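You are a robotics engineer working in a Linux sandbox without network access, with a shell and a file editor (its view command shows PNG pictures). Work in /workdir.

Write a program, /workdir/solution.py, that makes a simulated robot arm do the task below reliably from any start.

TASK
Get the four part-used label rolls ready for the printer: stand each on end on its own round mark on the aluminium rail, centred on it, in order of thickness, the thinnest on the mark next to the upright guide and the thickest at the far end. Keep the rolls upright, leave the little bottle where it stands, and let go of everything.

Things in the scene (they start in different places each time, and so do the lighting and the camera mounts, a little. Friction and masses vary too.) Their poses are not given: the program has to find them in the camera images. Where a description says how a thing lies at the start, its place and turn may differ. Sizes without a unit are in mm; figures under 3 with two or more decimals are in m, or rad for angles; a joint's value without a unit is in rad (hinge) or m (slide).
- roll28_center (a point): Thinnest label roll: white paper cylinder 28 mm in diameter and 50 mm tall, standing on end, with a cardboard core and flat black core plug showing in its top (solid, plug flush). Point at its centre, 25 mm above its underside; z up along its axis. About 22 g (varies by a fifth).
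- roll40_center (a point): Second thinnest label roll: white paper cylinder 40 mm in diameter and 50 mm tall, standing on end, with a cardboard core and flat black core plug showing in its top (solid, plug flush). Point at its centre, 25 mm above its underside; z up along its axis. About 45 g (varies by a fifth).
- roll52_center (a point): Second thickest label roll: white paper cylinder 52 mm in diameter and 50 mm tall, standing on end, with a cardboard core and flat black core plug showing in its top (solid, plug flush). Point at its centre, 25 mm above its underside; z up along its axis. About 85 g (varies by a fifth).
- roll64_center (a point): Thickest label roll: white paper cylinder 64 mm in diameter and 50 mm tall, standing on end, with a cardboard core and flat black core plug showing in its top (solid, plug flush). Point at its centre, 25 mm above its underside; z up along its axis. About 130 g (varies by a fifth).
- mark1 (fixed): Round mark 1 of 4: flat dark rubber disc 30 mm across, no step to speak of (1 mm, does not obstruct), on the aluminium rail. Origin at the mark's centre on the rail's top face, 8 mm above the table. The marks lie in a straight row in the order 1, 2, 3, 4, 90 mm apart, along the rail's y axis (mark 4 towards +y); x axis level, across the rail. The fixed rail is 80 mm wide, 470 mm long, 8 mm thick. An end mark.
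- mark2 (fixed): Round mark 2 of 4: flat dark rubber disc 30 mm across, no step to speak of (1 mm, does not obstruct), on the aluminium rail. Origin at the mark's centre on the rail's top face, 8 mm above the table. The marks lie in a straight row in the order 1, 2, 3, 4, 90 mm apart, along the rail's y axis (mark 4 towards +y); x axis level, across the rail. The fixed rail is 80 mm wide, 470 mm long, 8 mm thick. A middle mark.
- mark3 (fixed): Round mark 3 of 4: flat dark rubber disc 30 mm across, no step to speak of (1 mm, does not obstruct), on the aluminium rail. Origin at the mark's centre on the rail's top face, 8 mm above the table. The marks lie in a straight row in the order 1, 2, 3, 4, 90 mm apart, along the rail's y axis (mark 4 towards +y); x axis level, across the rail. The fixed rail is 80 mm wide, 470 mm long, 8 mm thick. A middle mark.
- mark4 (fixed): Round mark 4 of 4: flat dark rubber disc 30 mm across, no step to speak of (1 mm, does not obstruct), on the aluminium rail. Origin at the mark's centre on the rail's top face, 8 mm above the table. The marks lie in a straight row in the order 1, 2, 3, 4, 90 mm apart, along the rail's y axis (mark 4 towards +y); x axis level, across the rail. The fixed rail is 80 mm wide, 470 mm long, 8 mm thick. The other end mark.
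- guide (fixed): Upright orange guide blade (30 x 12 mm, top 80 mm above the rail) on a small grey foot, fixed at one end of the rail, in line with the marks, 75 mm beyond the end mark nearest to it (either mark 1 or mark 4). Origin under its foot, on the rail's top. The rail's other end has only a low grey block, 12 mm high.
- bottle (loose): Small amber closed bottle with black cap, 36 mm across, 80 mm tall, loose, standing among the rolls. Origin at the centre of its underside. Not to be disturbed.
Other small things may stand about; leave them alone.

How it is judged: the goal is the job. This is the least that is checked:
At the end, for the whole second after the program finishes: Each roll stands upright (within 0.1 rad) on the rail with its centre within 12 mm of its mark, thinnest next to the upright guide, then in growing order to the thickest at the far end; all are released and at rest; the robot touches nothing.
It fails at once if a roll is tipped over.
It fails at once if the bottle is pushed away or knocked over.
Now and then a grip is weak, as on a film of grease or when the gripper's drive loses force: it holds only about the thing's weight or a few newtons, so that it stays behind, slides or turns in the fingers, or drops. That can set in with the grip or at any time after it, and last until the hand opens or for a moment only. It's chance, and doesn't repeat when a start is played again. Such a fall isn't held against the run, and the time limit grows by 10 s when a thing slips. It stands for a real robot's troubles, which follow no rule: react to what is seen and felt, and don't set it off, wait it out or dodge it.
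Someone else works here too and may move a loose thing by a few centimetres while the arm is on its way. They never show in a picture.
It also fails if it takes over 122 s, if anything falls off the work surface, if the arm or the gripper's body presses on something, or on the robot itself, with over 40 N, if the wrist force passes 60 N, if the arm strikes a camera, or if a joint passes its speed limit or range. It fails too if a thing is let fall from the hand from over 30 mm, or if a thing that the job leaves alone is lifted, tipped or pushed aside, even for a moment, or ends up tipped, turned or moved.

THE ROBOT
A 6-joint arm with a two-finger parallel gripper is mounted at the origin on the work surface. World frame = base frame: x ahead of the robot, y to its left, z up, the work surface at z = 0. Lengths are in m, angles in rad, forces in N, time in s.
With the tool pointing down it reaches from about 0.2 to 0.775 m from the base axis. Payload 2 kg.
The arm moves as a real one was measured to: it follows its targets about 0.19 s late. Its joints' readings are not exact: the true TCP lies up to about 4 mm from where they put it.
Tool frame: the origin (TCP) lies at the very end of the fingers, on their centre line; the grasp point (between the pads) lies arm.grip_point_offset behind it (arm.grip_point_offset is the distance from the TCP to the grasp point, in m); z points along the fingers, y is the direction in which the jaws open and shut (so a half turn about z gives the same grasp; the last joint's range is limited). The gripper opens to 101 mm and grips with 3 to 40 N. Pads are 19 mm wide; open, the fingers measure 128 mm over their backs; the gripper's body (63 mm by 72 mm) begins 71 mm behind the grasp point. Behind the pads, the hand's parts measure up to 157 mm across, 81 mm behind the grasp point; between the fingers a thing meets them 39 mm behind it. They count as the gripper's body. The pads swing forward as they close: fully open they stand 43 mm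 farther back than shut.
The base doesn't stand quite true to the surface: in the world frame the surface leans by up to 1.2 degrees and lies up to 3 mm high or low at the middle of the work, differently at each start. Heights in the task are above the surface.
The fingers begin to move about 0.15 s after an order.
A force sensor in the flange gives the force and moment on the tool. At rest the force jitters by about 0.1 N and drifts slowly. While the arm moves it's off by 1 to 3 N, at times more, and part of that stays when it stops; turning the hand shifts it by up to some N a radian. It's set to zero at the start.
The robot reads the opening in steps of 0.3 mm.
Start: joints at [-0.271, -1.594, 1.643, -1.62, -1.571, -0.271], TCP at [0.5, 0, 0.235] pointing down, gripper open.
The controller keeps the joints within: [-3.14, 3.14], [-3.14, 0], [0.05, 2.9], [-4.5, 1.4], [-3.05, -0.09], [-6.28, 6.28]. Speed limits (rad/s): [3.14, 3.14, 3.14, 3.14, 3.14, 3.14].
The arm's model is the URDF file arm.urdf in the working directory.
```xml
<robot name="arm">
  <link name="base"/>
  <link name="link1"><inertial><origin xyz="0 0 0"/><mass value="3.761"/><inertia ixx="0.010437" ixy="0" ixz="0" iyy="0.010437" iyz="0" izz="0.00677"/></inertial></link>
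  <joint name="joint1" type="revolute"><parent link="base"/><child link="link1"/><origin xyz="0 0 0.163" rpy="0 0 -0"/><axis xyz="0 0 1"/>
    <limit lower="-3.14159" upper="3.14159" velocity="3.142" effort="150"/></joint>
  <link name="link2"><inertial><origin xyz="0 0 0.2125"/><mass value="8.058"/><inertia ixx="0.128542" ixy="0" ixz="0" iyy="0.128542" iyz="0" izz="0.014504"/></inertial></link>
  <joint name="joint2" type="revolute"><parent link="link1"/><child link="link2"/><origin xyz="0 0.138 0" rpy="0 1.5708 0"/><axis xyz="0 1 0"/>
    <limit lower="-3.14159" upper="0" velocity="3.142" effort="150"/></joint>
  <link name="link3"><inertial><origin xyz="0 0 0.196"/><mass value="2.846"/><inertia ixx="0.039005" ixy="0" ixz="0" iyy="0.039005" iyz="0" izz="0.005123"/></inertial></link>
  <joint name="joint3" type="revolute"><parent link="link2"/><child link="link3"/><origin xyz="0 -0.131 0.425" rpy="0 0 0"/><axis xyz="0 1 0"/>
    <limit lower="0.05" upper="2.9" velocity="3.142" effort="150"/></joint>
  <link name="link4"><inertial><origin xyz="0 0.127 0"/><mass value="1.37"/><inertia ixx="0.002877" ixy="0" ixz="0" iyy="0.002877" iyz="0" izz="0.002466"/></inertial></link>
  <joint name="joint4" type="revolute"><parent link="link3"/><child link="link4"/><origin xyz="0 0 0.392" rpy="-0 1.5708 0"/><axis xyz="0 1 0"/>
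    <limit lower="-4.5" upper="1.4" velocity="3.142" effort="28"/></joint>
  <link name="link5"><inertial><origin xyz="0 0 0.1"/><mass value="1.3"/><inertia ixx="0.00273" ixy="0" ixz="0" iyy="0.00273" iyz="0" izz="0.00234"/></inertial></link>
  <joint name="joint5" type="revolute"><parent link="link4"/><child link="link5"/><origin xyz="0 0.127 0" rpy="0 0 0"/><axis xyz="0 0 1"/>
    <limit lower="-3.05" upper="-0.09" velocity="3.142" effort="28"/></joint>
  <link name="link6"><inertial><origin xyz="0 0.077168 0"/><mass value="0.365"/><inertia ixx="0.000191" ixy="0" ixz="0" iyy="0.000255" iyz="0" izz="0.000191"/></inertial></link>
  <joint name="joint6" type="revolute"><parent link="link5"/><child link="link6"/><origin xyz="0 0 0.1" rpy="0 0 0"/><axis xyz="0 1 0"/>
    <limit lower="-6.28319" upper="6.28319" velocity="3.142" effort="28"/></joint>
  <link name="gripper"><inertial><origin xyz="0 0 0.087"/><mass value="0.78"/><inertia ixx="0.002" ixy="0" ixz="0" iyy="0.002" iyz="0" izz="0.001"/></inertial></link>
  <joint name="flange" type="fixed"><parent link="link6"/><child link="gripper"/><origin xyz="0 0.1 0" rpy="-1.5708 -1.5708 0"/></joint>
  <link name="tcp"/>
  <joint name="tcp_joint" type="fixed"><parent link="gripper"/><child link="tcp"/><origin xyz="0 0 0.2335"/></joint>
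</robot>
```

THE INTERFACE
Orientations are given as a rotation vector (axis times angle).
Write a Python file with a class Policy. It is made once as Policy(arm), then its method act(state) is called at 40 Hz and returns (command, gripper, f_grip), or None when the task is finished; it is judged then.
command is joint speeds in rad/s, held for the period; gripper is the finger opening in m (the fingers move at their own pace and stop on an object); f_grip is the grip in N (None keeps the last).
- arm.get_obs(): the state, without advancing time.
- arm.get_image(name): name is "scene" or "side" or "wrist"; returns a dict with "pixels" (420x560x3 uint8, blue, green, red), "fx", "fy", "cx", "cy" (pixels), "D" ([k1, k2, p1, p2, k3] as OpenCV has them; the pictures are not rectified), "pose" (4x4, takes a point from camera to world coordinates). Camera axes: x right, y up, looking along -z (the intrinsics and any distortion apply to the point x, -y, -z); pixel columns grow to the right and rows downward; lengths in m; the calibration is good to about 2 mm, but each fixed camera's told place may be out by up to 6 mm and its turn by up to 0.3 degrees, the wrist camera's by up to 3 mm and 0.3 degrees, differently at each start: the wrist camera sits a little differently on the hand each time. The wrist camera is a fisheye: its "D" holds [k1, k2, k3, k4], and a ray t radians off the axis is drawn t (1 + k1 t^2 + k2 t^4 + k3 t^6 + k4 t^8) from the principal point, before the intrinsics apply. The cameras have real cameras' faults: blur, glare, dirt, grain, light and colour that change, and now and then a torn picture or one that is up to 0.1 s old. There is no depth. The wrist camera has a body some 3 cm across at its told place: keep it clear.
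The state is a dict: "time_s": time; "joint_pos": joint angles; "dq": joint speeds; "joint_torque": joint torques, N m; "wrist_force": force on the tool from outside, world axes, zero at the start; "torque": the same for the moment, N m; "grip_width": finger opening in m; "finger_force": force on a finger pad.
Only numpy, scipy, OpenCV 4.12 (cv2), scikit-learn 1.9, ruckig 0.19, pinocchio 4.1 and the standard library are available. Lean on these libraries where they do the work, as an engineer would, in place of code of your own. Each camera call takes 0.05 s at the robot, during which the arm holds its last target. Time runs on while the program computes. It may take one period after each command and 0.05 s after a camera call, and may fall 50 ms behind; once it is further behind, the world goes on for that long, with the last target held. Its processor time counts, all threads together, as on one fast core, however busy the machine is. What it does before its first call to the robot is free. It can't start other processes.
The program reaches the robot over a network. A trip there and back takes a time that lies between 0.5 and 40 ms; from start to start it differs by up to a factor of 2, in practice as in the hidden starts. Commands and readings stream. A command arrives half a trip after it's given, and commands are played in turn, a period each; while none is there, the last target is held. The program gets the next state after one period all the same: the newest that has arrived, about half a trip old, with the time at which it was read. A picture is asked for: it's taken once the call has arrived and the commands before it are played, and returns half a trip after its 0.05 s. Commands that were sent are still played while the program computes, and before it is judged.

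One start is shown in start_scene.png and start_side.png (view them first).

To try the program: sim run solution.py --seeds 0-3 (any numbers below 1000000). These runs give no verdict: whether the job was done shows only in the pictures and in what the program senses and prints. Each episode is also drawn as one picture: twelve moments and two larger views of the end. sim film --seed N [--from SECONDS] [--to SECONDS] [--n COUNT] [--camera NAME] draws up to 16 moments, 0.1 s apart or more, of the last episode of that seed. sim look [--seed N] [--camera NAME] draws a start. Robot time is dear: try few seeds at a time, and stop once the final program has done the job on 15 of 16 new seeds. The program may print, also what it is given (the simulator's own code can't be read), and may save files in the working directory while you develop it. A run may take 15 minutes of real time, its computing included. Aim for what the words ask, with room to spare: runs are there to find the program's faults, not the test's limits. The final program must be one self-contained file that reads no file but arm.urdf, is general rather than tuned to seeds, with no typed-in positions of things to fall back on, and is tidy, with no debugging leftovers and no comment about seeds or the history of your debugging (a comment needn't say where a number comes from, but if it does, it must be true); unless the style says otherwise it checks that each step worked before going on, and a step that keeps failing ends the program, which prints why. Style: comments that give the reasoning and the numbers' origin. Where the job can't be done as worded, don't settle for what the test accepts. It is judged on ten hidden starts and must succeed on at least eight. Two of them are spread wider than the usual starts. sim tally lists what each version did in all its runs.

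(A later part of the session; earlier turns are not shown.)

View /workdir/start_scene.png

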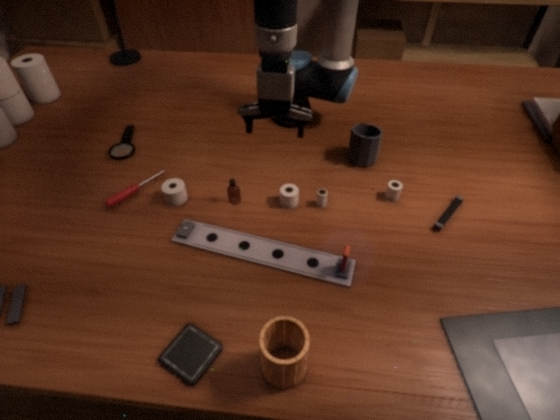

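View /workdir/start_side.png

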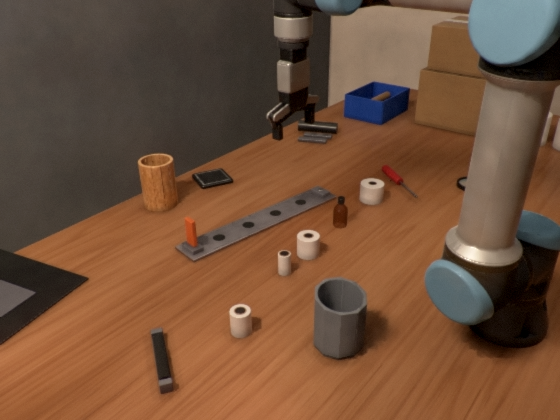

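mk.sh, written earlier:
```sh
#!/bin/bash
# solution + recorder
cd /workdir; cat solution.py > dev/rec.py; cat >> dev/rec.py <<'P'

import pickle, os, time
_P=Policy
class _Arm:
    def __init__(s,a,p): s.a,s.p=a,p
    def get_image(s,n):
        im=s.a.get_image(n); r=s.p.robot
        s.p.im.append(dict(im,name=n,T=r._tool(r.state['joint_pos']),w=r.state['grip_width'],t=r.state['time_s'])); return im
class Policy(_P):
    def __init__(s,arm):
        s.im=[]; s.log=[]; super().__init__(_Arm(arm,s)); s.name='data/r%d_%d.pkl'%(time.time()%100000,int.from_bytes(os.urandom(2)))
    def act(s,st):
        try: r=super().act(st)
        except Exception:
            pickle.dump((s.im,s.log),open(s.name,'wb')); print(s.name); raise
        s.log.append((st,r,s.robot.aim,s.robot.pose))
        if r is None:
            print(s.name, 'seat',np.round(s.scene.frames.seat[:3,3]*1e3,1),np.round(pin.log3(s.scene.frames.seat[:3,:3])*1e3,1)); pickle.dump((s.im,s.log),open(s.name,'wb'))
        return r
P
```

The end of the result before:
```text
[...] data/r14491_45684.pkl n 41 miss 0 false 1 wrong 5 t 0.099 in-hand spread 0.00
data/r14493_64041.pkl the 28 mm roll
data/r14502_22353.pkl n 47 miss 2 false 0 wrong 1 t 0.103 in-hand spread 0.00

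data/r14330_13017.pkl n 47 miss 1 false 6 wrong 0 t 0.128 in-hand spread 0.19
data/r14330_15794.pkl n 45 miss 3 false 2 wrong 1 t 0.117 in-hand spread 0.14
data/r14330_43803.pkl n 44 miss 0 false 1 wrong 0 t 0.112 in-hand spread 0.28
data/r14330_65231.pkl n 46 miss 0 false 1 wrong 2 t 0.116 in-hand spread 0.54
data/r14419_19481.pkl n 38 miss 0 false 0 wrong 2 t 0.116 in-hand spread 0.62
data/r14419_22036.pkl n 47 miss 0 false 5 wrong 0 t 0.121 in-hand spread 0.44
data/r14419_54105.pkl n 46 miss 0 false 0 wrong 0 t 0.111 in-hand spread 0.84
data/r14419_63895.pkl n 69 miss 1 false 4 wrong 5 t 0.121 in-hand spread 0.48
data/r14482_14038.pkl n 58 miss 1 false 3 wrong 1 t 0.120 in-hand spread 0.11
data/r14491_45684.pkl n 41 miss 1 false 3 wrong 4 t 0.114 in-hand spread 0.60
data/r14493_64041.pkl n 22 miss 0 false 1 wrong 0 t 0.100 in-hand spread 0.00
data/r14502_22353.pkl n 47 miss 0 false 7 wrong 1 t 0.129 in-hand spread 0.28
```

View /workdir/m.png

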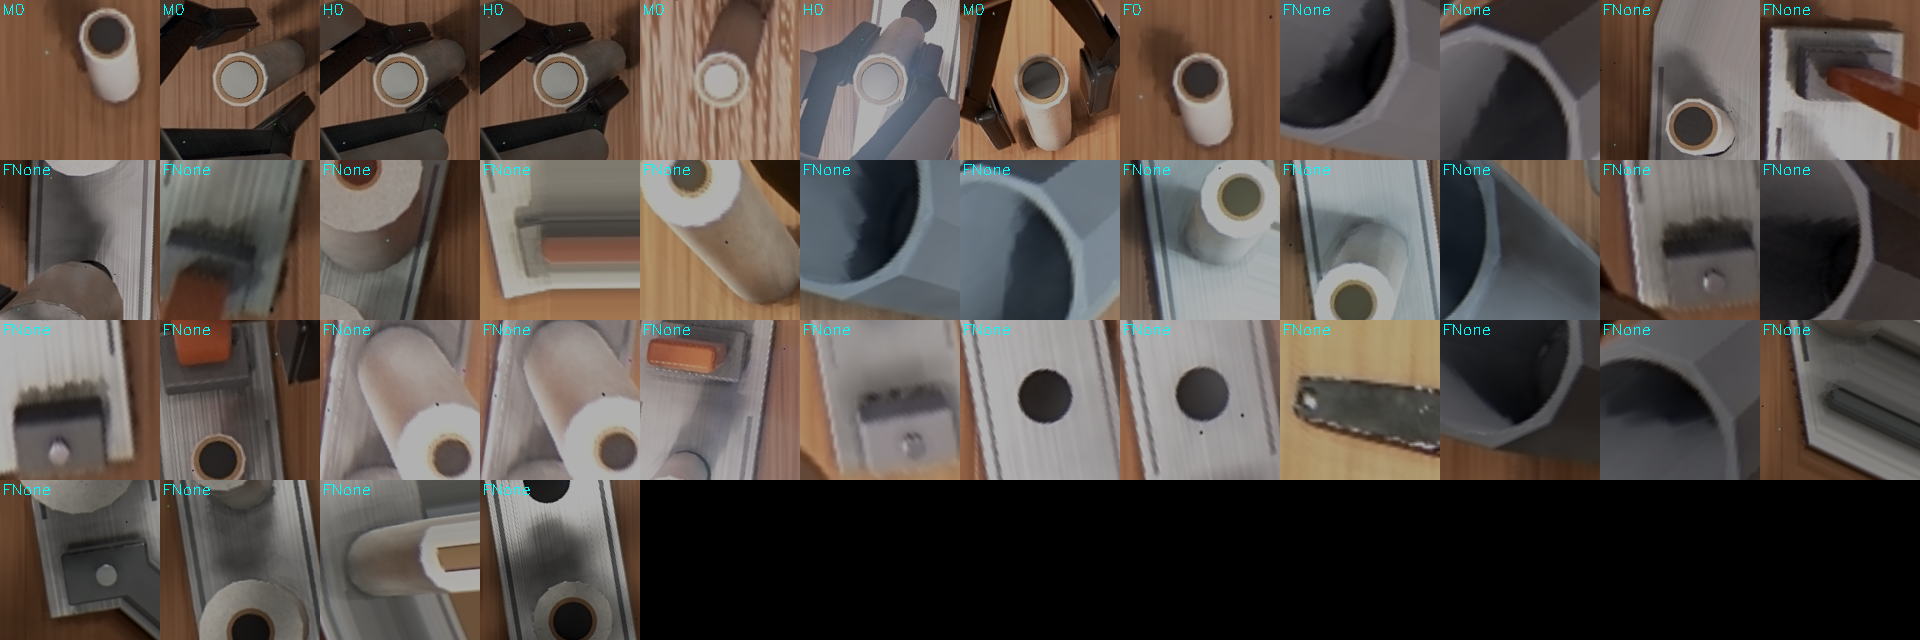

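```bash
cd /workdir; PYTHONPATH=dev python - <<'E'
from ed import *
between("def centre_circles","def find_circles",'''def centre_circles(view, xy, z, radius):
    """Move xy to where all spokes look alike about that radius; None if they do not.

    The spokes are compared with one another, so it does not matter how many edges there
    are, nor which side of them is the brighter.
    """
    grid = Grid.around(xy, radius + 0.008, 0.0005)
    picture = cv2.GaussianBlur(view.plan(grid, z)[0], (0, 0), 0.8)
    step = 0.0004
    band = AROUND[:, None] * np.arange(radius - 0.0035, radius + 0.0025, step)[:, None]

    def patterns(centres):
        """[centre, spoke, radius, colour], each spoke without its mean and scaled to 1."""
        values = grid.sample(picture, (centres[:, None, None] + band).reshape(-1, *band.shape[1:]))
        values = values.reshape(len(centres), *band.shape[:2], 3)
        values -= values.mean(axis=2, keepdims=True)
        return values / (np.sqrt(np.einsum("csrk,csrk->cs", values, values))[..., None, None] + 1e-3)

    trials = Grid.around(xy, 0.0021, 0.0007).points().reshape(-1, 2)
    xy = trials[np.linalg.norm(patterns(trials).mean(axis=1), axis=(1, 2)).argmax()]
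    for _ in range(3):
        pattern = patterns(xy[None])[0]
        typical = np.median(pattern, axis=0)
        likeness = np.sum(pattern * typical, axis=(1, 2))
        if np.percentile(likeness, 25) < 0.4:
            return None
        # A spoke's pattern is shifted outward by (error of the centre) . (its direction).
        slope = np.gradient(typical, step, axis=0)
        shifts = np.sum((typical - pattern) * slope, axis=(1, 2)) / np.sum(slope**2)
        weights = likeness.clip(0.05)**2
        xy = xy + np.linalg.lstsq(AROUND * weights[:, None], shifts * weights, rcond=None)[0].clip(-step, step)
    return xy if np.percentile(likeness, 25) > 0.55 else None


''')
save()
E
cat > dev/feat.py <<'E'
import re
s=open('dev/ev.py').read()
s=s.replace("    def crop(","    def crop(")
s=s.replace("            wrong+=","            for j in hit: FE.append((1,*ft(v,ss[j]),ss[j].kind not in (None,k),sc.floor(P[-1])))\n            wrong+=")
s=s.replace("                false.append(","                FE.append((0,*ft(v,s),0,0));false.append(")
s=s.replace("def one(f):","""def ft(v,s):
    xy=v.hit(s.ray,.054); g=S.Grid.around(xy,.03,(v.pose[2,3]-.05)/367); p,m=v.plan(g,.054)
    sc=S.ring_score(S.edge_field(S.log_level(p[...,0]),m),S.CORE_RADIUS/g.step,.0012/g.step,2)
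    r,c=S.spokes(v,xy,.054,.016); L=S.log_level(c[...,0]); 
    edge=np.abs(L[:,32:52]-L[:,26:46]).max(1); plug=np.abs(L[:,26]-L[:,8])
    return float(g.sample(sc,xy[None,None])[0,0]),np.percentile(edge,20),np.percentile(edge,20)/(np.median(plug)+.02)
def one(f):
    FE=[]""").replace("[crop(*a) for a in false],n","[crop(*a) for a in false],FE")
s+="""
np.set_printoptions(precision=2,suppress=True,linewidth=170)
F=np.array(sum([r[4] for r in res],[]),float)
for t in (1,0): print(t,(F[:,0]==t).sum(),'\\n',np.percentile(F[F[:,0]==t,1:4],[0,1,3,10,50,90,97,100],axis=0).T)
print('wrong: floor',F[F[:,4]>0,5])
"""
exec(s)
E
python dev/feat.py
```

View /workdir/m.png

```text
data/r14330_13017.pkl n 47 miss 1 false 10 wrong 0 t 0.143 in-hand spread 0.09
data/r14330_15794.pkl n 45 miss 0 false 10 wrong 1 t 0.139 in-hand spread 0.45
data/r14330_43803.pkl n 44 miss 0 false 4 wrong 0 t 0.129 in-hand spread 0.24
data/r14330_65231.pkl n 46 miss 0 false 1 wrong 2 t 0.136 in-hand spread 0.24
data/r14419_19481.pkl n 38 miss 0 false 3 wrong 1 t 0.133 in-hand spread 0.14
data/r14419_22036.pkl n 47 miss 0 false 16 wrong 0 t 0.144 in-hand spread 0.28
data/r14419_54105.pkl n 46 miss 0 false 2 wrong 0 t 0.133 in-hand spread 0.23
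data/r14419_63895.pkl n 69 miss 0 false 6 wrong 4 t 0.140 in-hand spread 0.14
data/r14482_14038.pkl n 58 miss 0 false 12 wrong 1 t 0.140 in-hand spread 0.26
data/r14491_45684.pkl n 41 miss 2 false 3 wrong 4 t 0.132 in-hand spread 0.25
data/r14493_64041.pkl n 22 miss 0 false 2 wrong 0 t 0.120 in-hand spread 0.00
data/r14502_22353.pkl n 47 miss 0 false 16 wrong 1 t 0.139 in-hand spread 0.48
1 695 
 [[ 0.12  0.2   0.3   0.47  0.75  0.89  0.91  0.94]
 [ 0.07  0.12  0.16  0.28  0.49  0.72  0.83  1.05]
 [ 1.1   2.    2.4   3.24  7.07 16.4  20.97 29.57]]
0 85 
 [[ 0.05  0.05  0.06  0.1   0.17  0.32  0.37  0.89]
 [ 0.02  0.02  0.03  0.03  0.06  0.17  0.28  0.58]
 [ 0.13  0.19  0.23  0.32  0.65  1.67  3.   14.26]]
wrong: floor [0.01 0.01 0.01 0.01 0.01 0.01 0.01 0.01 0.01 0.   0.01 0.   0.01 0.01]
```

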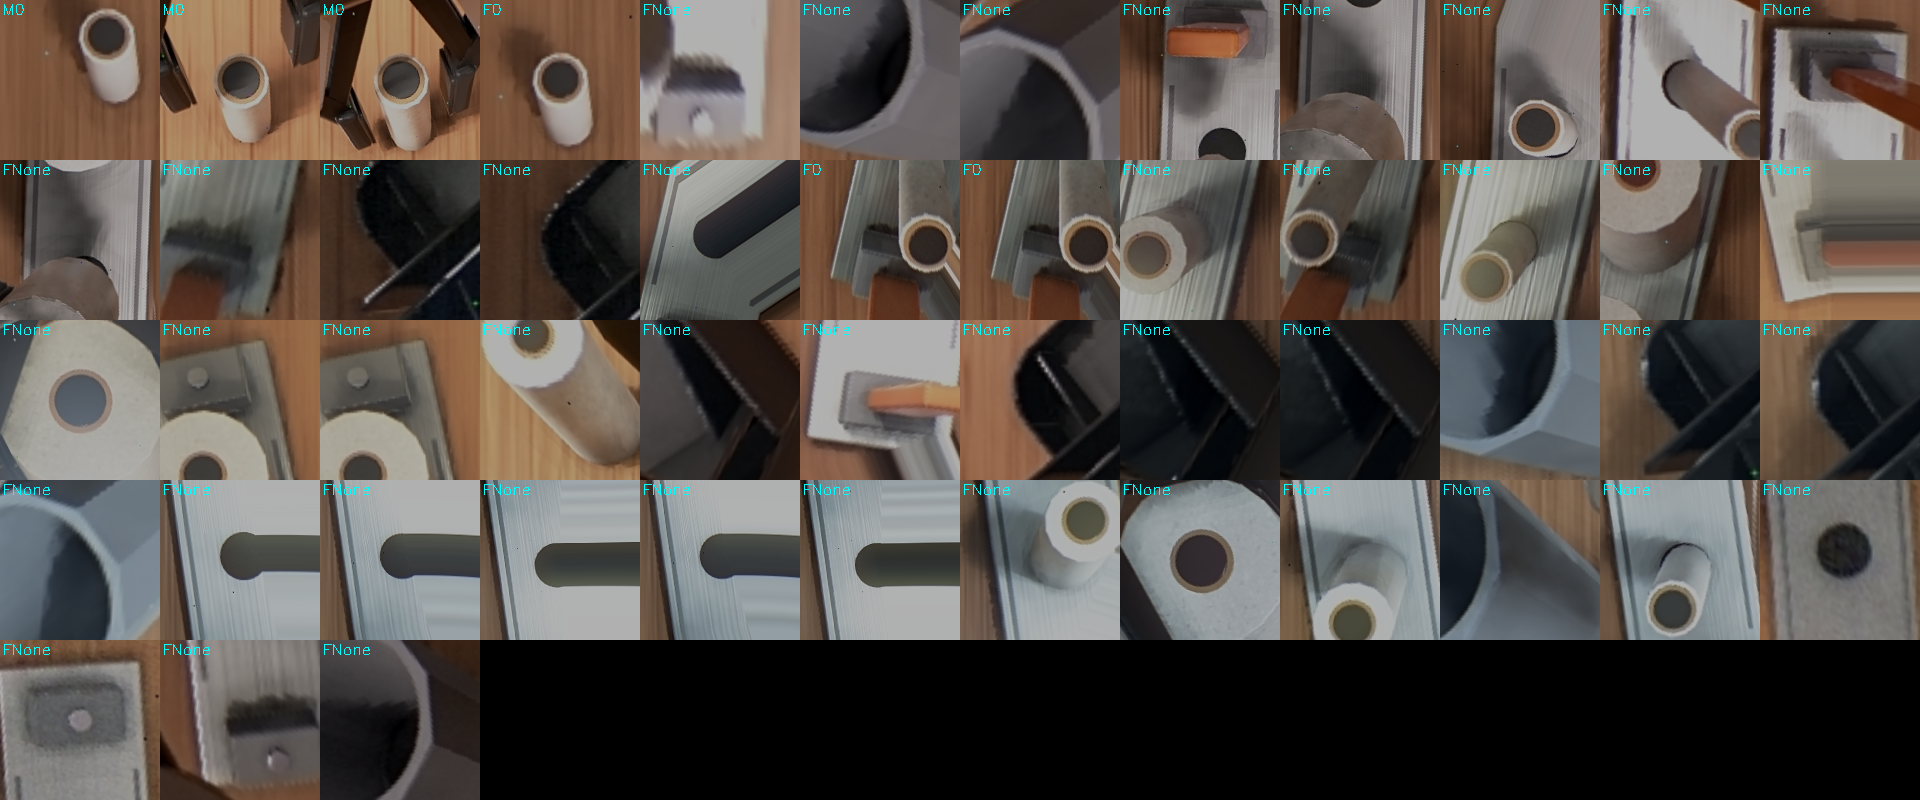

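```bash
cd /workdir; PYTHONPATH=dev python - <<'E'
from ed import *
rep('''    """The centres of level circles of about that radius at height z, the clearest first."""''','''    """Level circles of about that radius at height z: (centre, score), the clearest first."""''')
rep("    return [xy for xy in fits if xy is not None]","    return [(xy, grid.sample(score, xy[None, None]).item()) for xy in fits if xy is not None]")
rep("next((at for at in found if np.linalg.norm(at - xy) < 0.02), None)","next((at for at, score in found if score > 0.2 and np.linalg.norm(at - xy) < 0.02), None)")
rep("for xy in find_circles(view, view.footprint(), z, CORE_RADIUS):","for xy, score in find_circles(view, view.footprint(), z, CORE_RADIUS):")
rep("for xy in find_circles(view, view.footprint(), MARK_TOP","for xy, score in find_circles(view, view.footprint(), MARK_TOP")
rep("Sighting(MARK, view, view.ray_to(xy, MARK_TOP))","Sighting(MARK, view, view.ray_to(xy, MARK_TOP), score)")
rep("Sighting(kind, view, view.ray_to(xy, z))","Sighting(kind, view, view.ray_to(xy, z), score)")
rep('''its kind, the view, and the ray to it in camera axes.
Sighting = namedtuple("Sighting", "kind view ray")''','''its kind, the view, the ray to it in camera axes, its score.
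Sighting = namedtuple("Sighting", "kind view ray score")''')
between("        # White paper must lie","        # The rim is judged",'''        # White paper must lie all round the core.  The plug can shine as brightly as the
        # paper, so the cardboard will do as the dark part.
        paper = band(0.0122, 0.0135)
        core = np.minimum.reduce([band(r, r + 0.001) for r in (0.007, 0.009, 0.010, 0.0105)])
        if (np.percentile(log_level(paper[:, 0]) - log_level(core[:, 0]), 20) < 0.05
                or np.median(warmth(paper)) > 0.8 * warmth(view.wood)):
            continue
        # A core is flat inside and has a sharp edge; a round shadow fades evenly.
        level = log_level(colours[:, ::2, 0])  # one column every half mm
        edge = np.abs(level[:, 16:26] - level[:, 13:23]).max(axis=1)  # over 1.5 mm, at 6.5 to 13
        if np.percentile(edge, 20) < 1.5 * (np.median(np.abs(level[:, 13] - level[:, 4])) + 0.02):
            continue
''')
rep("if best > max(0.15, 1.5 * second) else None","if best > max(0.15, 1.5 * second) and score > 0.25 else None")
between("        standing = [roll for roll in range(4) if roll != held]","        found = self._bottles(view, Grid.around",'''        def distance(roll, xy):
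            return np.linalg.norm(xy - self.rolls[roll])

        unseen, others = set(range(4)) - {held}, []
        for s in find_rolls(view):
            xy = self.standing_place(s)
            # From close by, a mark on the aluminium looks like a core in paper.  And the
            # held roll's core, being higher, would seem to stand some way behind the hand.
            to_marks = np.linalg.norm(self.along_rail(MARKS_ALONG) - view.hit(s.ray, MARK_TOP), axis=1)
            if (to_marks.min() < 0.01 * np.linalg.norm(s.ray) + 0.001
                    or held is not None and distance(held, xy) < 0.045):
                continue
            same = [roll for roll in unseen if distance(roll, xy) < 0.012]  # no other fits so near
            if same:
                self.rolls[same[0]] = xy
                unseen.remove(same[0])
            elif s.score > 0.35 and all(distance(roll, xy) > 0.012 for roll in range(4)):
                others.append((s.kind, xy))
        for kind, xy in others:  # rolls that have moved
            if self.off_rail(xy) < 0.01:
                # The rim is no guide here: take the nearest roll that is not where it was.
                gone = [roll for roll in unseen if distance(roll, xy) < NUDGE and (
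                    roll == sought or view.colour_at(np.r_[self.rolls[roll], ROLL_HEIGHT]) is not None)]
                kind = min(gone, key=lambda roll: distance(roll, xy), default=kind if kind == sought else None)
            if kind in unseen and (kind == sought or distance(kind, xy) < NUDGE):
                self.rolls[kind] = xy
                unseen.remove(kind)

''')
rep("        return set(places)","        return set(range(4)) - {held} - unseen")
rep('''        """Take in a new picture; returns the rolls seen standing in it."""''','''        """Take in a new picture; returns the rolls seen standing in it.

        The `sought` roll may turn up anywhere, the others only near where they were.
        """''')
between("        if ((yield from robot.move_to_height(height - below","        if sunk(now) > 0.004:\n            self._say(f\"has",'''        arrived = ((yield from robot.move_to_height(height - below, 0.15, lost))
                   and (yield from robot.follow(poses, CARRY_SPEED, 0.6, lost)))
        scene.rolls[roll] = robot.pose[:2] + turned(offset, robot.pose[3])
        if arrived:
            view, now = yield from self._core_in_hand(below + ROLL_HEIGHT)
            scene.update(view, held=roll)
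        if not arrived or lost():
            self._say("slipped out of the hand", roll)
            yield from robot.settle()
            return
''')
save()
E
python dev/ev.py; sed -n '/^class Policy/,$p' solution.py | head -5
```

View /workdir/m.png

```text
data/r14330_13017.pkl n 47 miss 1 false 1 wrong 0 t 0.150 in-hand spread 0.09
data/r14330_15794.pkl n 45 miss 0 false 4 wrong 1 t 0.144 in-hand spread 0.45
data/r14330_43803.pkl n 44 miss 0 false 2 wrong 0 t 0.136 in-hand spread 0.24
data/r14330_65231.pkl n 46 miss 0 false 1 wrong 2 t 0.140 in-hand spread 0.24
data/r14419_19481.pkl n 38 miss 0 false 1 wrong 1 t 0.139 in-hand spread 0.14
data/r14419_22036.pkl n 47 miss 0 false 1 wrong 0 t 0.149 in-hand spread 0.28
data/r14419_54105.pkl n 46 miss 0 false 3 wrong 0 t 0.138 in-hand spread 0.23
data/r14419_63895.pkl n 69 miss 0 false 2 wrong 4 t 0.145 in-hand spread 0.14
data/r14482_14038.pkl n 58 miss 0 false 7 wrong 1 t 0.143 in-hand spread 0.26
data/r14491_45684.pkl n 41 miss 0 false 2 wrong 5 t 0.143 in-hand spread 0.25
data/r14493_64041.pkl n 22 miss 0 false 1 wrong 0 t 0.123 in-hand spread 0.00
data/r14502_22353.pkl n 47 miss 0 false 4 wrong 1 t 0.142 in-hand spread 0.48
class Policy:
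    def __init__(self, arm):
        self.scene = Scene()
        self.robot = Robot(arm, self.scene.frames)
        self.script = self._run()
```

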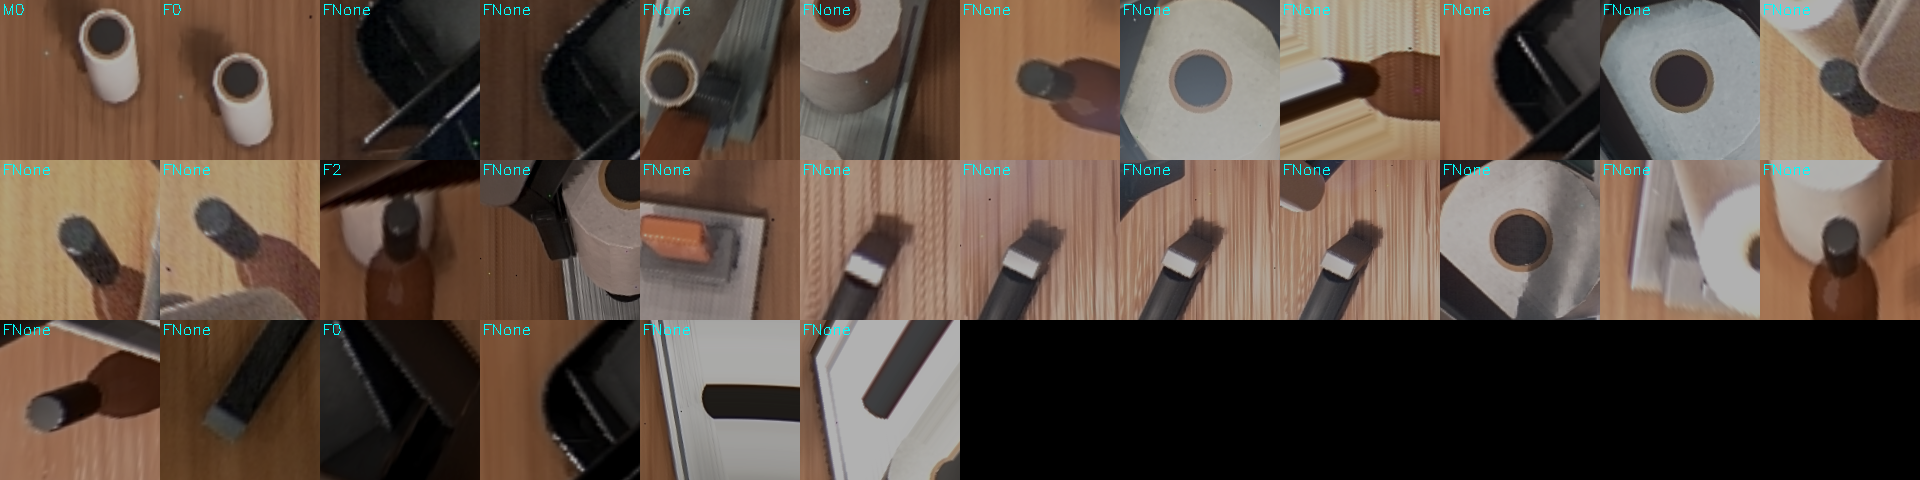

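```bash
cd /workdir; dev/mk.sh; cp dev/rec.py dev/drop.py; cat >> dev/drop.py <<'E'

_Q=Policy
class Policy(_Q):
    def __init__(s,arm):
        super().__init__(arm); s.done=set(); s.until=-1; s.t0=None
    def act(s,st):
        r=super().act(st)
        if r is None: return r
        if st['finger_force']>5:
            k=int(np.argmin(np.abs(np.array(DIAMETERS)-st['grip_width'])))
            s.t0=s.t0 or st['time_s']
            if k not in s.done and st['time_s']-s.t0>(3.0,2.9,0.4,3.1)[k]:
                s.done.add(k); s.until=st['time_s']+(.25,.25,1.0,.25)[k]; s.w=DIAMETERS[k]+.002; print('TEST loosen',k,st['time_s'],np.round(s.robot.pose,3))
        else: s.t0=None
        if st['time_s']<s.until: r=(r[0],max(r[1],s.w),r[2])
        return r
E
sim run dev/drop.py --seeds 11,5
```

```text
seed 11: ran (73.83 s, 5.64 s of it while the program computed)
  peaks (forces smoothed over 0.04 s; joint_speed as a share of its limit): {'wrist_N': 12.36, 'joint_speed': 0.55}
  printed:
    TEST loosen 1 18.175 [ 0.434 -0.119  0.059 -0.014]
    [ 18.6 s] 40 mm roll: slipped out of the hand
    [ 21.8 s] 40 mm roll: stands 133.5 mm off its mark
    [ 33.6 s] 40 mm roll: stands 0.3 mm off its mark
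    TEST loosen 3 41.95 [0.59  0.191 0.051 0.165]
    [ 42.4 s] 64 mm roll: has sunk about 35 mm in the hand
    [ 44.9 s] 64 mm roll: stands 6.2 mm off its mark
    TEST loosen 0 53.5167 [ 0.577 -0.213  0.061  1.18 ]
    [ 54.0 s] 28 mm roll: slipped out of the hand
    [ 72.2 s] stopped: the 28 mm roll is nowhere seen standing on end
    data/r14872_63919.pkl seat [-0.7  2.   2.2] [0.9 2.4 0.3]
seed 5: ran (87.22 s, 6.22 s of it while the program computed)
  peaks (forces smoothed over 0.04 s; joint_speed as a share of its limit): {'wrist_N': 29.8, 'joint_speed': 0.6}
  printed:
    TEST loosen 1 18.3167 [ 0.595 -0.139  0.059 -0.012]
    [ 18.8 s] 40 mm roll: slipped out of the hand
    [ 19.9 s] 40 mm roll: stands 3.0 mm off its mark
    [ 26.1 s] 64 mm roll: slips at the lift; gripping it again
    [ 28.0 s] 64 mm roll: no landing felt: the grip gives way, or it is down already
    [ 29.8 s] 64 mm roll: stands 178.5 mm off its mark
    TEST loosen 3 36.7167 [ 0.622  0.094  0.051 -0.012]
    [ 37.2 s] 64 mm roll: slipped out of the hand
    [ 38.4 s] 64 mm roll: stands 4.3 mm off its mark
    TEST loosen 2 44.3417 [ 0.456 -0.112  0.007  1.422]
    [ 44.9 s] 52 mm roll: slips at the lift; gripping it again
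    [ 47.3 s] 52 mm roll: stands 184.0 mm off its mark
    [ 58.5 s] 52 mm roll: stands 0.5 mm off its mark
    TEST loosen 0 66.6667 [0.47  0.161 0.061 1.411]
    [ 67.1 s] 28 mm roll: slipped out of the hand
    [ 85.5 s] stopped: the 28 mm roll is nowhere seen standing on end
    data/r14872_23368.pkl seat [-0.4 -1.5  0.5] [-0.8  0.8 -0.4]
seed 5 drawn, picture: /workdir/pics/film_23_5.png
seed 11 drawn, picture: /workdir/pics/film_23_11.png
2 run
```

```bash
cd /workdir; sim film --seed 5 --from 66.6 --to 67.8 --n 12 --camera wrist;  sim film --seed 11 --from 53.5 --to 54.7 --n 12 --camera wrist; python dev/fl.py data/r14872_23368.pkl 66.5 67.4 1; python dev/fl.py data/r14872_23368.pkl 24.6 28.2 3
```

```text
picture: /workdir/pics/part_0_5.png
picture: /workdir/pics/part_1_11.png
66.52 aim z 61.4 [458.1 185.5  61.3  80.8] F [-2.5 -3.8 -0.2] w 27.1/20.0 ff 17.8
66.54 aim z 61.4 [460.1 181.4  61.4  80.8] F [-2.9 -4.7 -0.1] w 27.1/20.0 ff 17.8
66.57 aim z 61.4 [462.1 177.4  61.3  80.8] F [-2.4 -4.5 -0.4] w 27.1/20.0 ff 17.8
66.59 aim z 61.4 [464.1 173.4  61.3  80.8] F [-2.6 -4.3  0.5] w 27.1/20.0 ff 17.8
66.62 aim z 61.4 [466.1 169.4  61.4  80.8] F [-1.8 -4.9 -0. ] w 27.1/20.0 ff 17.8
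66.64 aim z 61.4 [468.2 165.4  61.3  80.8] F [-2.  -4.3  0.1] w 27.1/20.0 ff 17.8
66.67 aim z 61.4 [470.2 161.4  61.3  80.8] F [-1.8 -4.6  0.1] w 27.1/20.0 ff 17.8
66.69 aim z 61.4 [472.2 157.3  61.3  80.8] F [-1.8 -3.8  0.2] w 27.1/20.0 ff 17.8
66.72 aim z 61.4 [474.2 153.3  61.4  80.8] F [-1.8 -5.1 -0.4] w 27.1/20.0 ff 17.8
66.74 aim z 61.4 [476.2 149.3  61.3  80.8] F [-2.4 -4.1 -1.1] w 27.1/20.0 ff 17.8
66.77 aim z 61.4 [478.2 145.3  61.3  80.8] F [-2.7 -4.3 -0.4] w 27.1/20.0 ff 17.8
66.79 aim z 61.4 [480.2 141.3  61.3  80.8] F [-3.  -4.1 -0.1] w 27.1/20.0 ff 17.8
66.82 aim z 61.4 [482.2 137.2  61.3  80.8] F [-2.7 -3.9  0.1] w 27.1/20.0 ff 17.8
66.84 aim z 61.4 [484.2 133.2  61.3  80.8] F [-2.7 -3.7 -0.2] w 29.2/20.0 ff 0.0
66.87 aim z 61.4 [486.2 129.2  61.3  80.8] F [-1.9 -4.5  0.5] w 29.8/20.0 ff 0.0
66.89 aim z 61.4 [488.3 125.2  61.4  80.8] F [-2.8 -4.   0.3] w 29.8/20.0 ff 0.0
66.92 aim z 61.4 [490.3 121.1  61.4  80.8] F [-2.7 -4.6 -0.1] w 29.8/20.0 ff 0.0
66.94 aim z 61.4 [492.3 117.1  61.4  80.8] F [-2.1 -4.7  0.5] w 29.8/20.0 ff 0.0
66.97 aim z 61.4 [494.3 113.1  61.4  80.8] F [-2.2 -4.2  0.6] w 29.8/20.0 ff 0.0
66.99 aim z 61.4 [496.3 109.1  61.4  80.8] F [-2.3 -4.  -0.3] w 29.8/20.0 ff 0.0
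67.02 aim z 61.4 [498.3 105.1  61.4  80.8] F [-2.2 -4.9 -0.1] w 29.8/20.0 ff 0.0
67.04 aim z 61.4 [500.3 101.   61.4  80.8] F [-1.8 -4.9  0.5] w 29.8/20.0 ff 0.0
67.07 aim z 61.4 [502.4  97.   61.4  80.8] F [-2.6 -4.8 -0.8] w 29.8/20.0 ff 0.0
67.09 aim z 61.4 [504.4  93.   61.4  80.8] F [-2.3 -4.2 -0.5] w 27.8/20.0 ff 0.0
67.12 aim z 61.4 [506.4  89.   61.4  80.8] F [-3.3 -4.5 -0.4] w 25.1/20.0 ff 0.0
67.14 aim z 61.4 [508.4  84.9  61.4  80.8] F [-2.9 -4.7 -0.4] w 21.7/20.0 ff 0.0
67.17 aim z 61.4 [510.4  80.9  61.4  80.8] F [-2.6 -4.2  0.2] w 20.3/20.0 ff 0.0
67.19 aim z 61.4 [512.3  76.9  61.4  80.8] F [-2.5 -4.1 -0.2] w 20.0/20.0 ff 0.0
67.22 aim z 61.4 [514.1  73.   61.4  80.8] F [-2.1 -4.4  0.2] w 20.0/20.0 ff 0.0
67.24 aim z 61.4 [515.8  69.6  61.4  80.8] F [-1.7 -5.   0.3] w 20.0/20.0 ff 0.0
67.27 aim z 61.4 [517.1  66.7  61.4  80.8] F [-1.8 -5.7  0.1] w 20.0/20.0 ff 0.0
67.29 aim z 61.4 [518.2  64.2  61.4  80.8] F [-2.2 -5.3  0.2] w 20.0/20.0 ff 0.0
67.32 aim z 61.4 [519.1  62.3  61.4  80.8] F [-2.1 -4.7 -0.1] w 20.0/20.0 ff 0.0
67.34 aim z 61.4 [519.8  60.7  61.4  80.8] F [-2.4 -4.6  0.2] w 20.0/20.0 ff 0.0
67.37 aim z 61.4 [520.4  59.4  61.3  80.8] F [-1.7 -4.6 -0.2] w 20.0/20.0 ff 0.0
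67.39 aim z 61.4 [520.8  58.4  61.3  80.8] F [-2.7 -4.7  0. ] w 20.0/20.0 ff 0.0
24.83 aim z 2.4 [563.  219.6   2.4  -0.7] F [-0.  -0.5 -0.2] w 84.1/56.0 ff 0.0
24.91 aim z 2.4 [563.  219.6   2.4  -0.7] F [ 0.4 -0.6 -0.1] w 84.1/56.0 ff 0.0
24.98 aim z 2.4 [563.  219.6   2.4  -0.7] F [ 0.1 -0.6 -0.2] w 75.9/56.0 ff 0.0
25.06 aim z 2.4 [563.  219.6   2.4  -0.7] F [ 0.1 -0.3 -0.6] w 66.4/56.0 ff 0.0
25.13 aim z 2.4 [563.1 219.7   2.6  -0.7] F [-0.8 -0.6  3.3] w 63.4/56.0 ff 21.3
25.21 aim z 2.4 [563.1 219.7   2.6  -0.7] F [-0.3 -0.7  3.1] w 63.4/56.0 ff 21.4
25.28 aim z 2.4 [563.1 219.7   2.6  -0.7] F [ 0.6 -0.8  0.5] w 63.4/56.0 ff 22.8
25.41 aim z 3.1 [563.  219.6   2.4  -0.7] F [ 0.5 -0.1  0.6] w 63.7/56.0 ff 7.2
25.48 aim z 7.0 [563.  219.6   2.5  -0.7] F [ 0.5 -0.4 -0.3] w 63.7/56.0 ff 7.1
25.56 aim z 11.9 [562.9 219.6   3.2  -0.7] F [ 0.3 -0.3 -0.7] w 63.7/56.0 ff 7.1
25.63 aim z 14.3 [562.9 219.6   5.5  -0.7] F [ 0.3 -0.5 -1. ] w 63.7/56.0 ff 7.1
25.71 aim z 14.4 [563.  219.6   8.9  -0.7] F [ 1.  -0.4 -0.3] w 63.7/56.0 ff 6.8
25.78 aim z 14.4 [563.1 219.6  11.5  -0.7] F [ 0.2 -1.3 -0.7] w 63.7/56.0 ff 6.2
25.86 aim z 14.4 [563.  219.6  13.   -0.7] F [ 0.2 -0.7 -0.1] w 63.7/56.0 ff 6.8
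25.93 aim z 14.4 [563.  219.6  13.7  -0.7] F [ 0.2 -0.5 -0.8] w 63.7/56.0 ff 7.1
26.01 aim z 14.4 [563.  219.6  14.1  -0.7] F [ 1.1 -0.9 -1.2] w 63.7/56.0 ff 7.1
26.08 aim z 14.4 [563.  219.6  14.2  -0.7] F [ 0.6 -0.4 -1.1] w 63.7/56.0 ff 7.1
26.21 aim z 14.2 [563.  219.6  14.3  -0.7] F [ 0.7 -0.4 -0.5] w 63.7/56.0 ff 7.1
26.28 aim z 13.3 [563.  219.6  14.3  -0.7] F [ 0.8 -0.9 -0.7] w 63.7/56.0 ff 7.1
26.36 aim z 12.4 [563.  219.6  14.2  -0.7] F [ 0.8 -0.2  0.4] w 63.7/56.0 ff 7.1
26.43 aim z 11.5 [563.1 219.6  13.7  -0.7] F [ 0.8 -0.6  0.2] w 63.7/56.0 ff 7.3
26.51 aim z 10.6 [563.1 219.6  13.   -0.7] F [ 0.4 -0.4  1. ] w 63.7/56.0 ff 7.4
26.58 aim z 9.7 [563.1 219.6  12.2  -0.7] F [ 0.6 -0.1  0.7] w 63.7/56.0 ff 7.7
26.66 aim z 8.8 [563.1 219.7  11.4  -0.7] F [ 0.6 -0.5  0.9] w 63.7/56.0 ff 7.3
26.73 aim z 7.9 [563.1 219.7  10.5  -0.7] F [ 0.4 -0.2  1.1] w 63.7/56.0 ff 7.1
26.81 aim z 7.0 [563.1 219.7   9.6  -0.7] F [-0.4  0.2  1.1] w 63.7/56.0 ff 7.1
26.88 aim z 6.1 [563.1 219.7   8.7  -0.7] F [-0.2  0.4  1.4] w 63.7/56.0 ff 7.1
26.96 aim z 5.2 [563.1 219.7   7.8  -0.7] F [ 0.6 -0.1  1.1] w 63.7/56.0 ff 7.1
27.03 aim z 4.3 [563.1 219.7   6.9  -0.7] F [ 0.9 -0.4  0.9] w 63.7/56.0 ff 7.1
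27.11 aim z 3.4 [563.1 219.7   6.   -0.7] F [ 1.4 -0.4  1.2] w 63.7/56.0 ff 7.1
27.18 aim z 2.5 [563.1 219.7   5.1  -0.7] F [ 0.6 -0.3  0.9] w 63.7/56.0 ff 7.1
27.26 aim z 1.6 [563.1 219.7   4.2  -0.7] F [-0.1 -1.   1.3] w 63.7/56.0 ff 7.1
27.33 aim z 0.7 [563.1 219.7   3.3  -0.7] F [ 0.3 -0.2  1.1] w 63.7/56.0 ff 7.1
27.41 aim z -0.2 [563.1 219.7   2.4  -0.7] F [ 0.3 -0.4  1.3] w 63.7/56.0 ff 7.1
27.48 aim z -1.1 [563.1 219.7   1.5  -0.7] F [ 0.5 -0.5  1.1] w 63.7/56.0 ff 7.1
27.56 aim z -2.0 [563.1 219.7   0.6  -0.7] F [ 0.5 -0.2  1.4] w 63.7/56.0 ff 7.1
27.63 aim z -2.9 [563.1 219.7  -0.3  -0.7] F [-0.1 -0.3  1.4] w 63.7/56.0 ff 7.1
27.71 aim z -3.6 [563.1 219.7  -1.2  -0.7] F [ 0.2 -0.3  0.8] w 63.7/56.0 ff 7.1
27.78 aim z -3.6 [563.1 219.7  -2.1  -0.7] F [ 0.3 -0.2  0.4] w 63.7/56.0 ff 7.1
27.86 aim z -3.6 [563.  219.7  -2.8  -0.7] F [ 0.4 -0.7  0.7] w 63.7/56.0 ff 7.1
27.93 aim z -3.6 [563.  219.7  -3.2  -0.7] F [ 0.3 -0.2  0.5] w 63.7/56.0 ff 7.1
28.01 aim z -3.6 [563.  219.7  -3.4  -0.7] F [ 0.3 -0.7  1. ] w 63.7/84.0 ff 7.1
28.08 aim z -3.6 [563.  219.7  -3.5  -0.7] F [ 0.3 -0.3  0.8] w 63.7/84.0 ff 7.1
28.16 aim z -3.6 [563.  219.6  -3.5  -0.7] F [-0.1 -0.5  0.4] w 68.8/84.0 ff 0.0
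```

View /workdir/pics/part_0_5.png

View /workdir/pics/part_1_11.png

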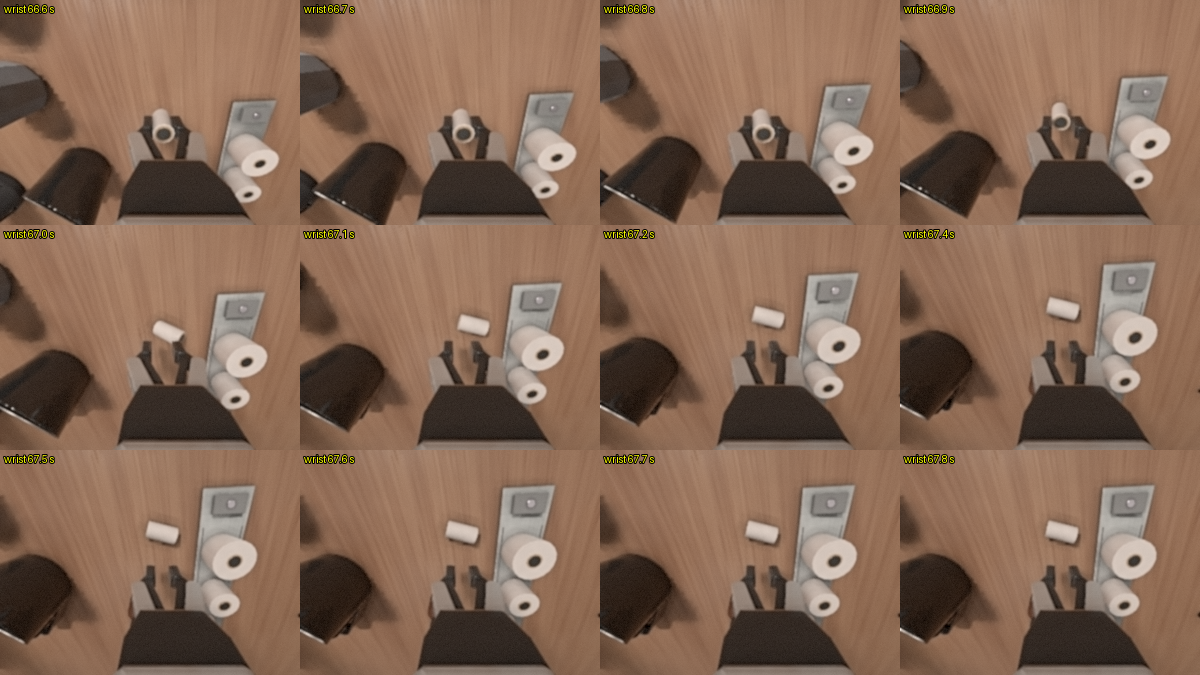

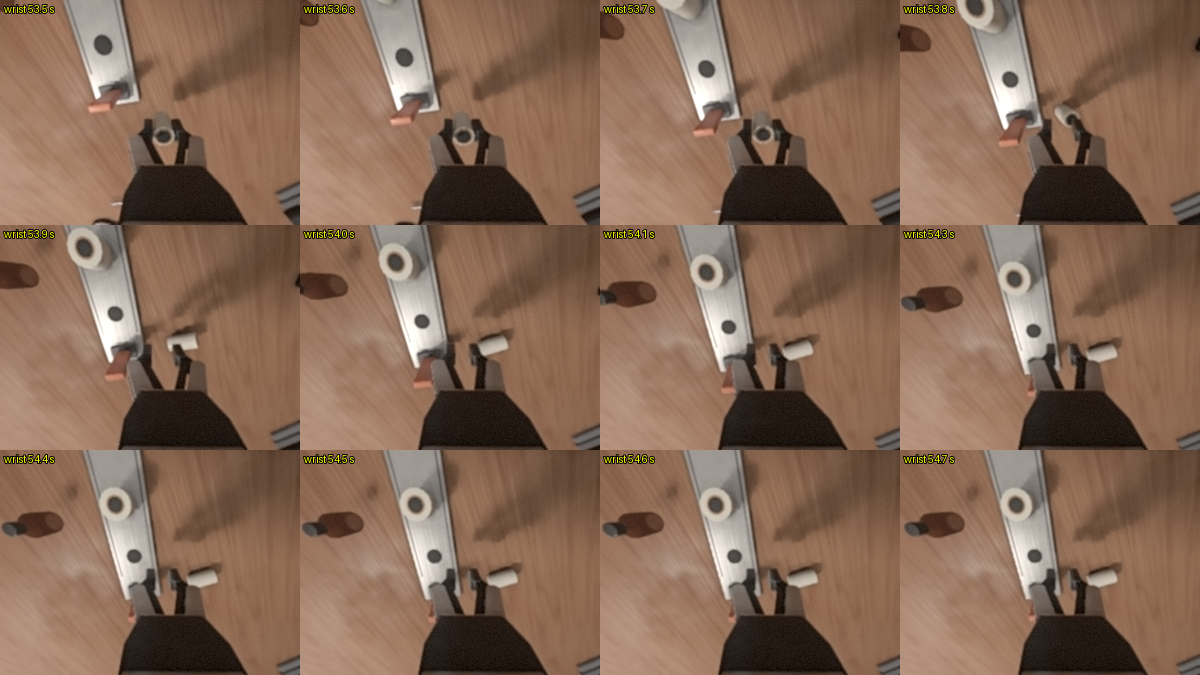

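```bash
cd /workdir; python - <<'E'
import pickle,numpy as np
im,log=pickle.load(open('data/r14872_23368.pkl','rb'))
F=np.array([np.linalg.norm(l[0]['wrist_force']) for l in log]); print([(round(log[k][0]['time_s'],2),round(F[k])) for k in np.nonzero(F>14)[0]])
E
python dev/fl.py data/r14872_23368.pkl 44.3 46.6 2; mv data/r14872* old/
```

```text
[(15.42, 15), (25.08, 18), (33.59, 18), (43.92, 20), (45.54, 25), (45.57, 30), (45.59, 34), (45.62, 33), (45.64, 28), (45.67, 24), (51.11, 18), (56.81, 14)]
44.34 aim z 13.0 [ 456.5 -111.9    7.1   81.5] F [-2.2 -5.  -0.6] w 51.2/44.0 ff 20.3
44.39 aim z 16.3 [ 456.3 -111.8    7.6   81.5] F [-2.4 -4.5 -1.5] w 51.2/44.0 ff 20.3
44.44 aim z 18.3 [ 456.3 -111.8    9.    81.5] F [-2.5 -4.7 -1.5] w 51.2/44.0 ff 20.3
44.49 aim z 18.7 [ 456.3 -111.8   11.    81.5] F [-2.4 -4.6 -0.6] w 51.2/44.0 ff 20.3
44.54 aim z 18.7 [ 456.4 -111.9   13.2   81.5] F [-2.3 -5.1  0.2] w 53.9/44.0 ff 0.0
44.59 aim z 18.7 [ 456.5 -111.9   15.2   81.5] F [-2.1 -4.6  0.7] w 53.9/44.0 ff 0.0
44.64 aim z 18.7 [ 456.5 -111.9   16.5   81.5] F [-1.9 -4.3  0.1] w 53.9/44.0 ff 0.0
44.69 aim z 18.7 [ 456.5 -111.9   17.4   81.5] F [-1.7 -4.5 -1. ] w 53.9/44.0 ff 0.0
44.74 aim z 18.7 [ 456.5 -111.9   17.9   81.5] F [-1.6 -5.2 -0.9] w 53.9/44.0 ff 0.0
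44.79 aim z 18.7 [ 456.5 -111.9   18.2   81.5] F [-2.  -4.9 -0.8] w 53.9/44.0 ff 0.1
44.84 aim z 18.7 [ 456.5 -111.9   18.4   81.5] F [-1.5 -4.9 -0.4] w 53.9/44.0 ff 0.1
44.89 aim z 18.7 [ 456.4 -111.9   18.6   81.5] F [-1.8 -5.2 -0.9] w 53.9/44.0 ff 0.1
44.99 aim z 18.7 [ 456.4 -111.9   18.7   81.5] F [-2.  -4.5 -0.8] w 53.9/44.0 ff 0.1
45.04 aim z 18.3 [ 456.4 -111.9   18.7   81.5] F [-2.1 -4.7 -0.8] w 53.9/44.0 ff 0.1
45.09 aim z 17.7 [ 456.4 -111.9   18.7   81.5] F [-1.9 -4.7 -0.9] w 53.9/44.0 ff 0.1
45.14 aim z 17.1 [ 456.4 -111.9   18.6   81.5] F [-1.8 -4.7 -0. ] w 53.9/44.0 ff 0.1
45.19 aim z 16.5 [ 456.5 -111.9   18.4   81.5] F [-2.4 -4.9  0.2] w 53.9/44.0 ff 0.1
45.24 aim z 15.9 [ 456.5 -111.9   18.    81.5] F [-1.7 -4.3 -0.1] w 53.9/44.0 ff 0.1
45.29 aim z 15.3 [ 456.5 -111.9   17.6   81.5] F [-1.5 -4.4 -0.5] w 53.9/44.0 ff 0.1
45.34 aim z 14.7 [ 456.5 -111.9   17.    81.5] F [-2.3 -4.5 -0.5] w 53.9/44.0 ff 0.1
45.39 aim z 14.1 [ 456.5 -111.9   16.5   81.5] F [-2.3 -4.4  0.5] w 53.9/44.0 ff 0.1
45.44 aim z 13.5 [ 456.5 -111.9   15.9   81.5] F [-2.1 -5.1 -0.2] w 53.9/44.0 ff 0.1
45.49 aim z 12.9 [ 456.5 -111.9   15.4   81.5] F [-1.6 -4.8  0.4] w 53.9/44.0 ff 0.1
45.54 aim z 15.0 [ 456.6 -112.    15.    81.5] F [-10.1  -0.6  22.4] w 51.5/44.0 ff 14.6
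45.59 aim z 15.0 [ 456.7 -112.    14.9   81.5] F [-13.4   0.9  31.7] w 51.5/72.0 ff 15.3
45.64 aim z 15.0 [ 456.7 -112.    15.    81.5] F [-12.1   0.2  25.2] w 51.5/72.0 ff 14.8
45.69 aim z 15.0 [ 456.7 -112.    15.    81.5] F [-1.9 -4.6  0. ] w 51.2/72.0 ff 21.2
45.74 aim z 15.0 [ 456.6 -111.9   14.8   81.5] F [-1.4 -5.  -0.6] w 51.9/72.0 ff 4.9
45.79 aim z 15.0 [ 456.6 -112.    14.8   81.5] F [-2.  -5.2 -0.1] w 56.6/72.0 ff 0.0
45.84 aim z 15.0 [ 456.6 -112.    14.8   81.5] F [-1.5 -5.   0.6] w 63.1/72.0 ff 0.0
45.89 aim z 15.0 [ 456.6 -112.    14.9   81.5] F [-1.8 -4.7  0.7] w 69.5/72.0 ff 0.0
45.94 aim z 15.0 [ 456.6 -112.    14.9   81.5] F [-1.7 -4.8  0.1] w 71.9/72.0 ff 0.0
45.99 aim z 15.0 [ 456.6 -112.    15.    81.5] F [-1.7 -4.8  0.2] w 71.9/72.0 ff 0.0
46.04 aim z 15.0 [ 456.6 -112.    15.    81.5] F [-2.2 -4.9  0.2] w 71.9/72.0 ff 0.0
46.09 aim z 15.7 [ 456.6 -112.    15.    81.5] F [-1.9 -5.   0.1] w 71.9/72.0 ff 0.0
46.14 aim z 18.0 [ 456.6 -112.    15.    81.5] F [-1.9 -5.   0.2] w 71.9/72.0 ff 0.0
46.19 aim z 22.4 [ 456.6 -111.9   15.2   81.5] F [-2.1 -5.   0. ] w 71.9/72.0 ff 0.0
46.24 aim z 28.7 [ 456.5 -111.9   15.9   81.5] F [-1.9 -4.5 -0. ] w 71.9/72.0 ff 0.0
46.29 aim z 37.0 [ 456.5 -111.9   17.6   81.5] F [-2.2 -5.  -0.3] w 71.9/72.0 ff 0.0
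46.34 aim z 47.3 [ 456.4 -111.9   20.6   81.5] F [-1.8 -5.4 -1.1] w 71.9/72.0 ff 0.0
46.39 aim z 59.3 [ 456.4 -111.9   25.2   81.5] F [-1.8 -4.8 -0.7] w 71.9/72.0 ff 0.0
46.44 aim z 71.8 [ 456.5 -111.9   31.5   81.5] F [-1.5 -5.  -1.1] w 71.9/72.0 ff 0.0
46.49 aim z 84.2 [ 456.6 -112.    39.6   81.5] F [-2.8 -4.6 -1.5] w 71.9/72.0 ff 0.0
46.54 aim z 95.8 [ 456.8 -112.1   49.2   81.5] F [-2.6 -3.9 -0.3] w 71.9/72.0 ff 0.0
46.59 aim z 105.6 [ 457.  -112.2   59.8   81.5] F [-1.5 -4.8 -0.1] w 71.9/72.0 ff 0.0
```

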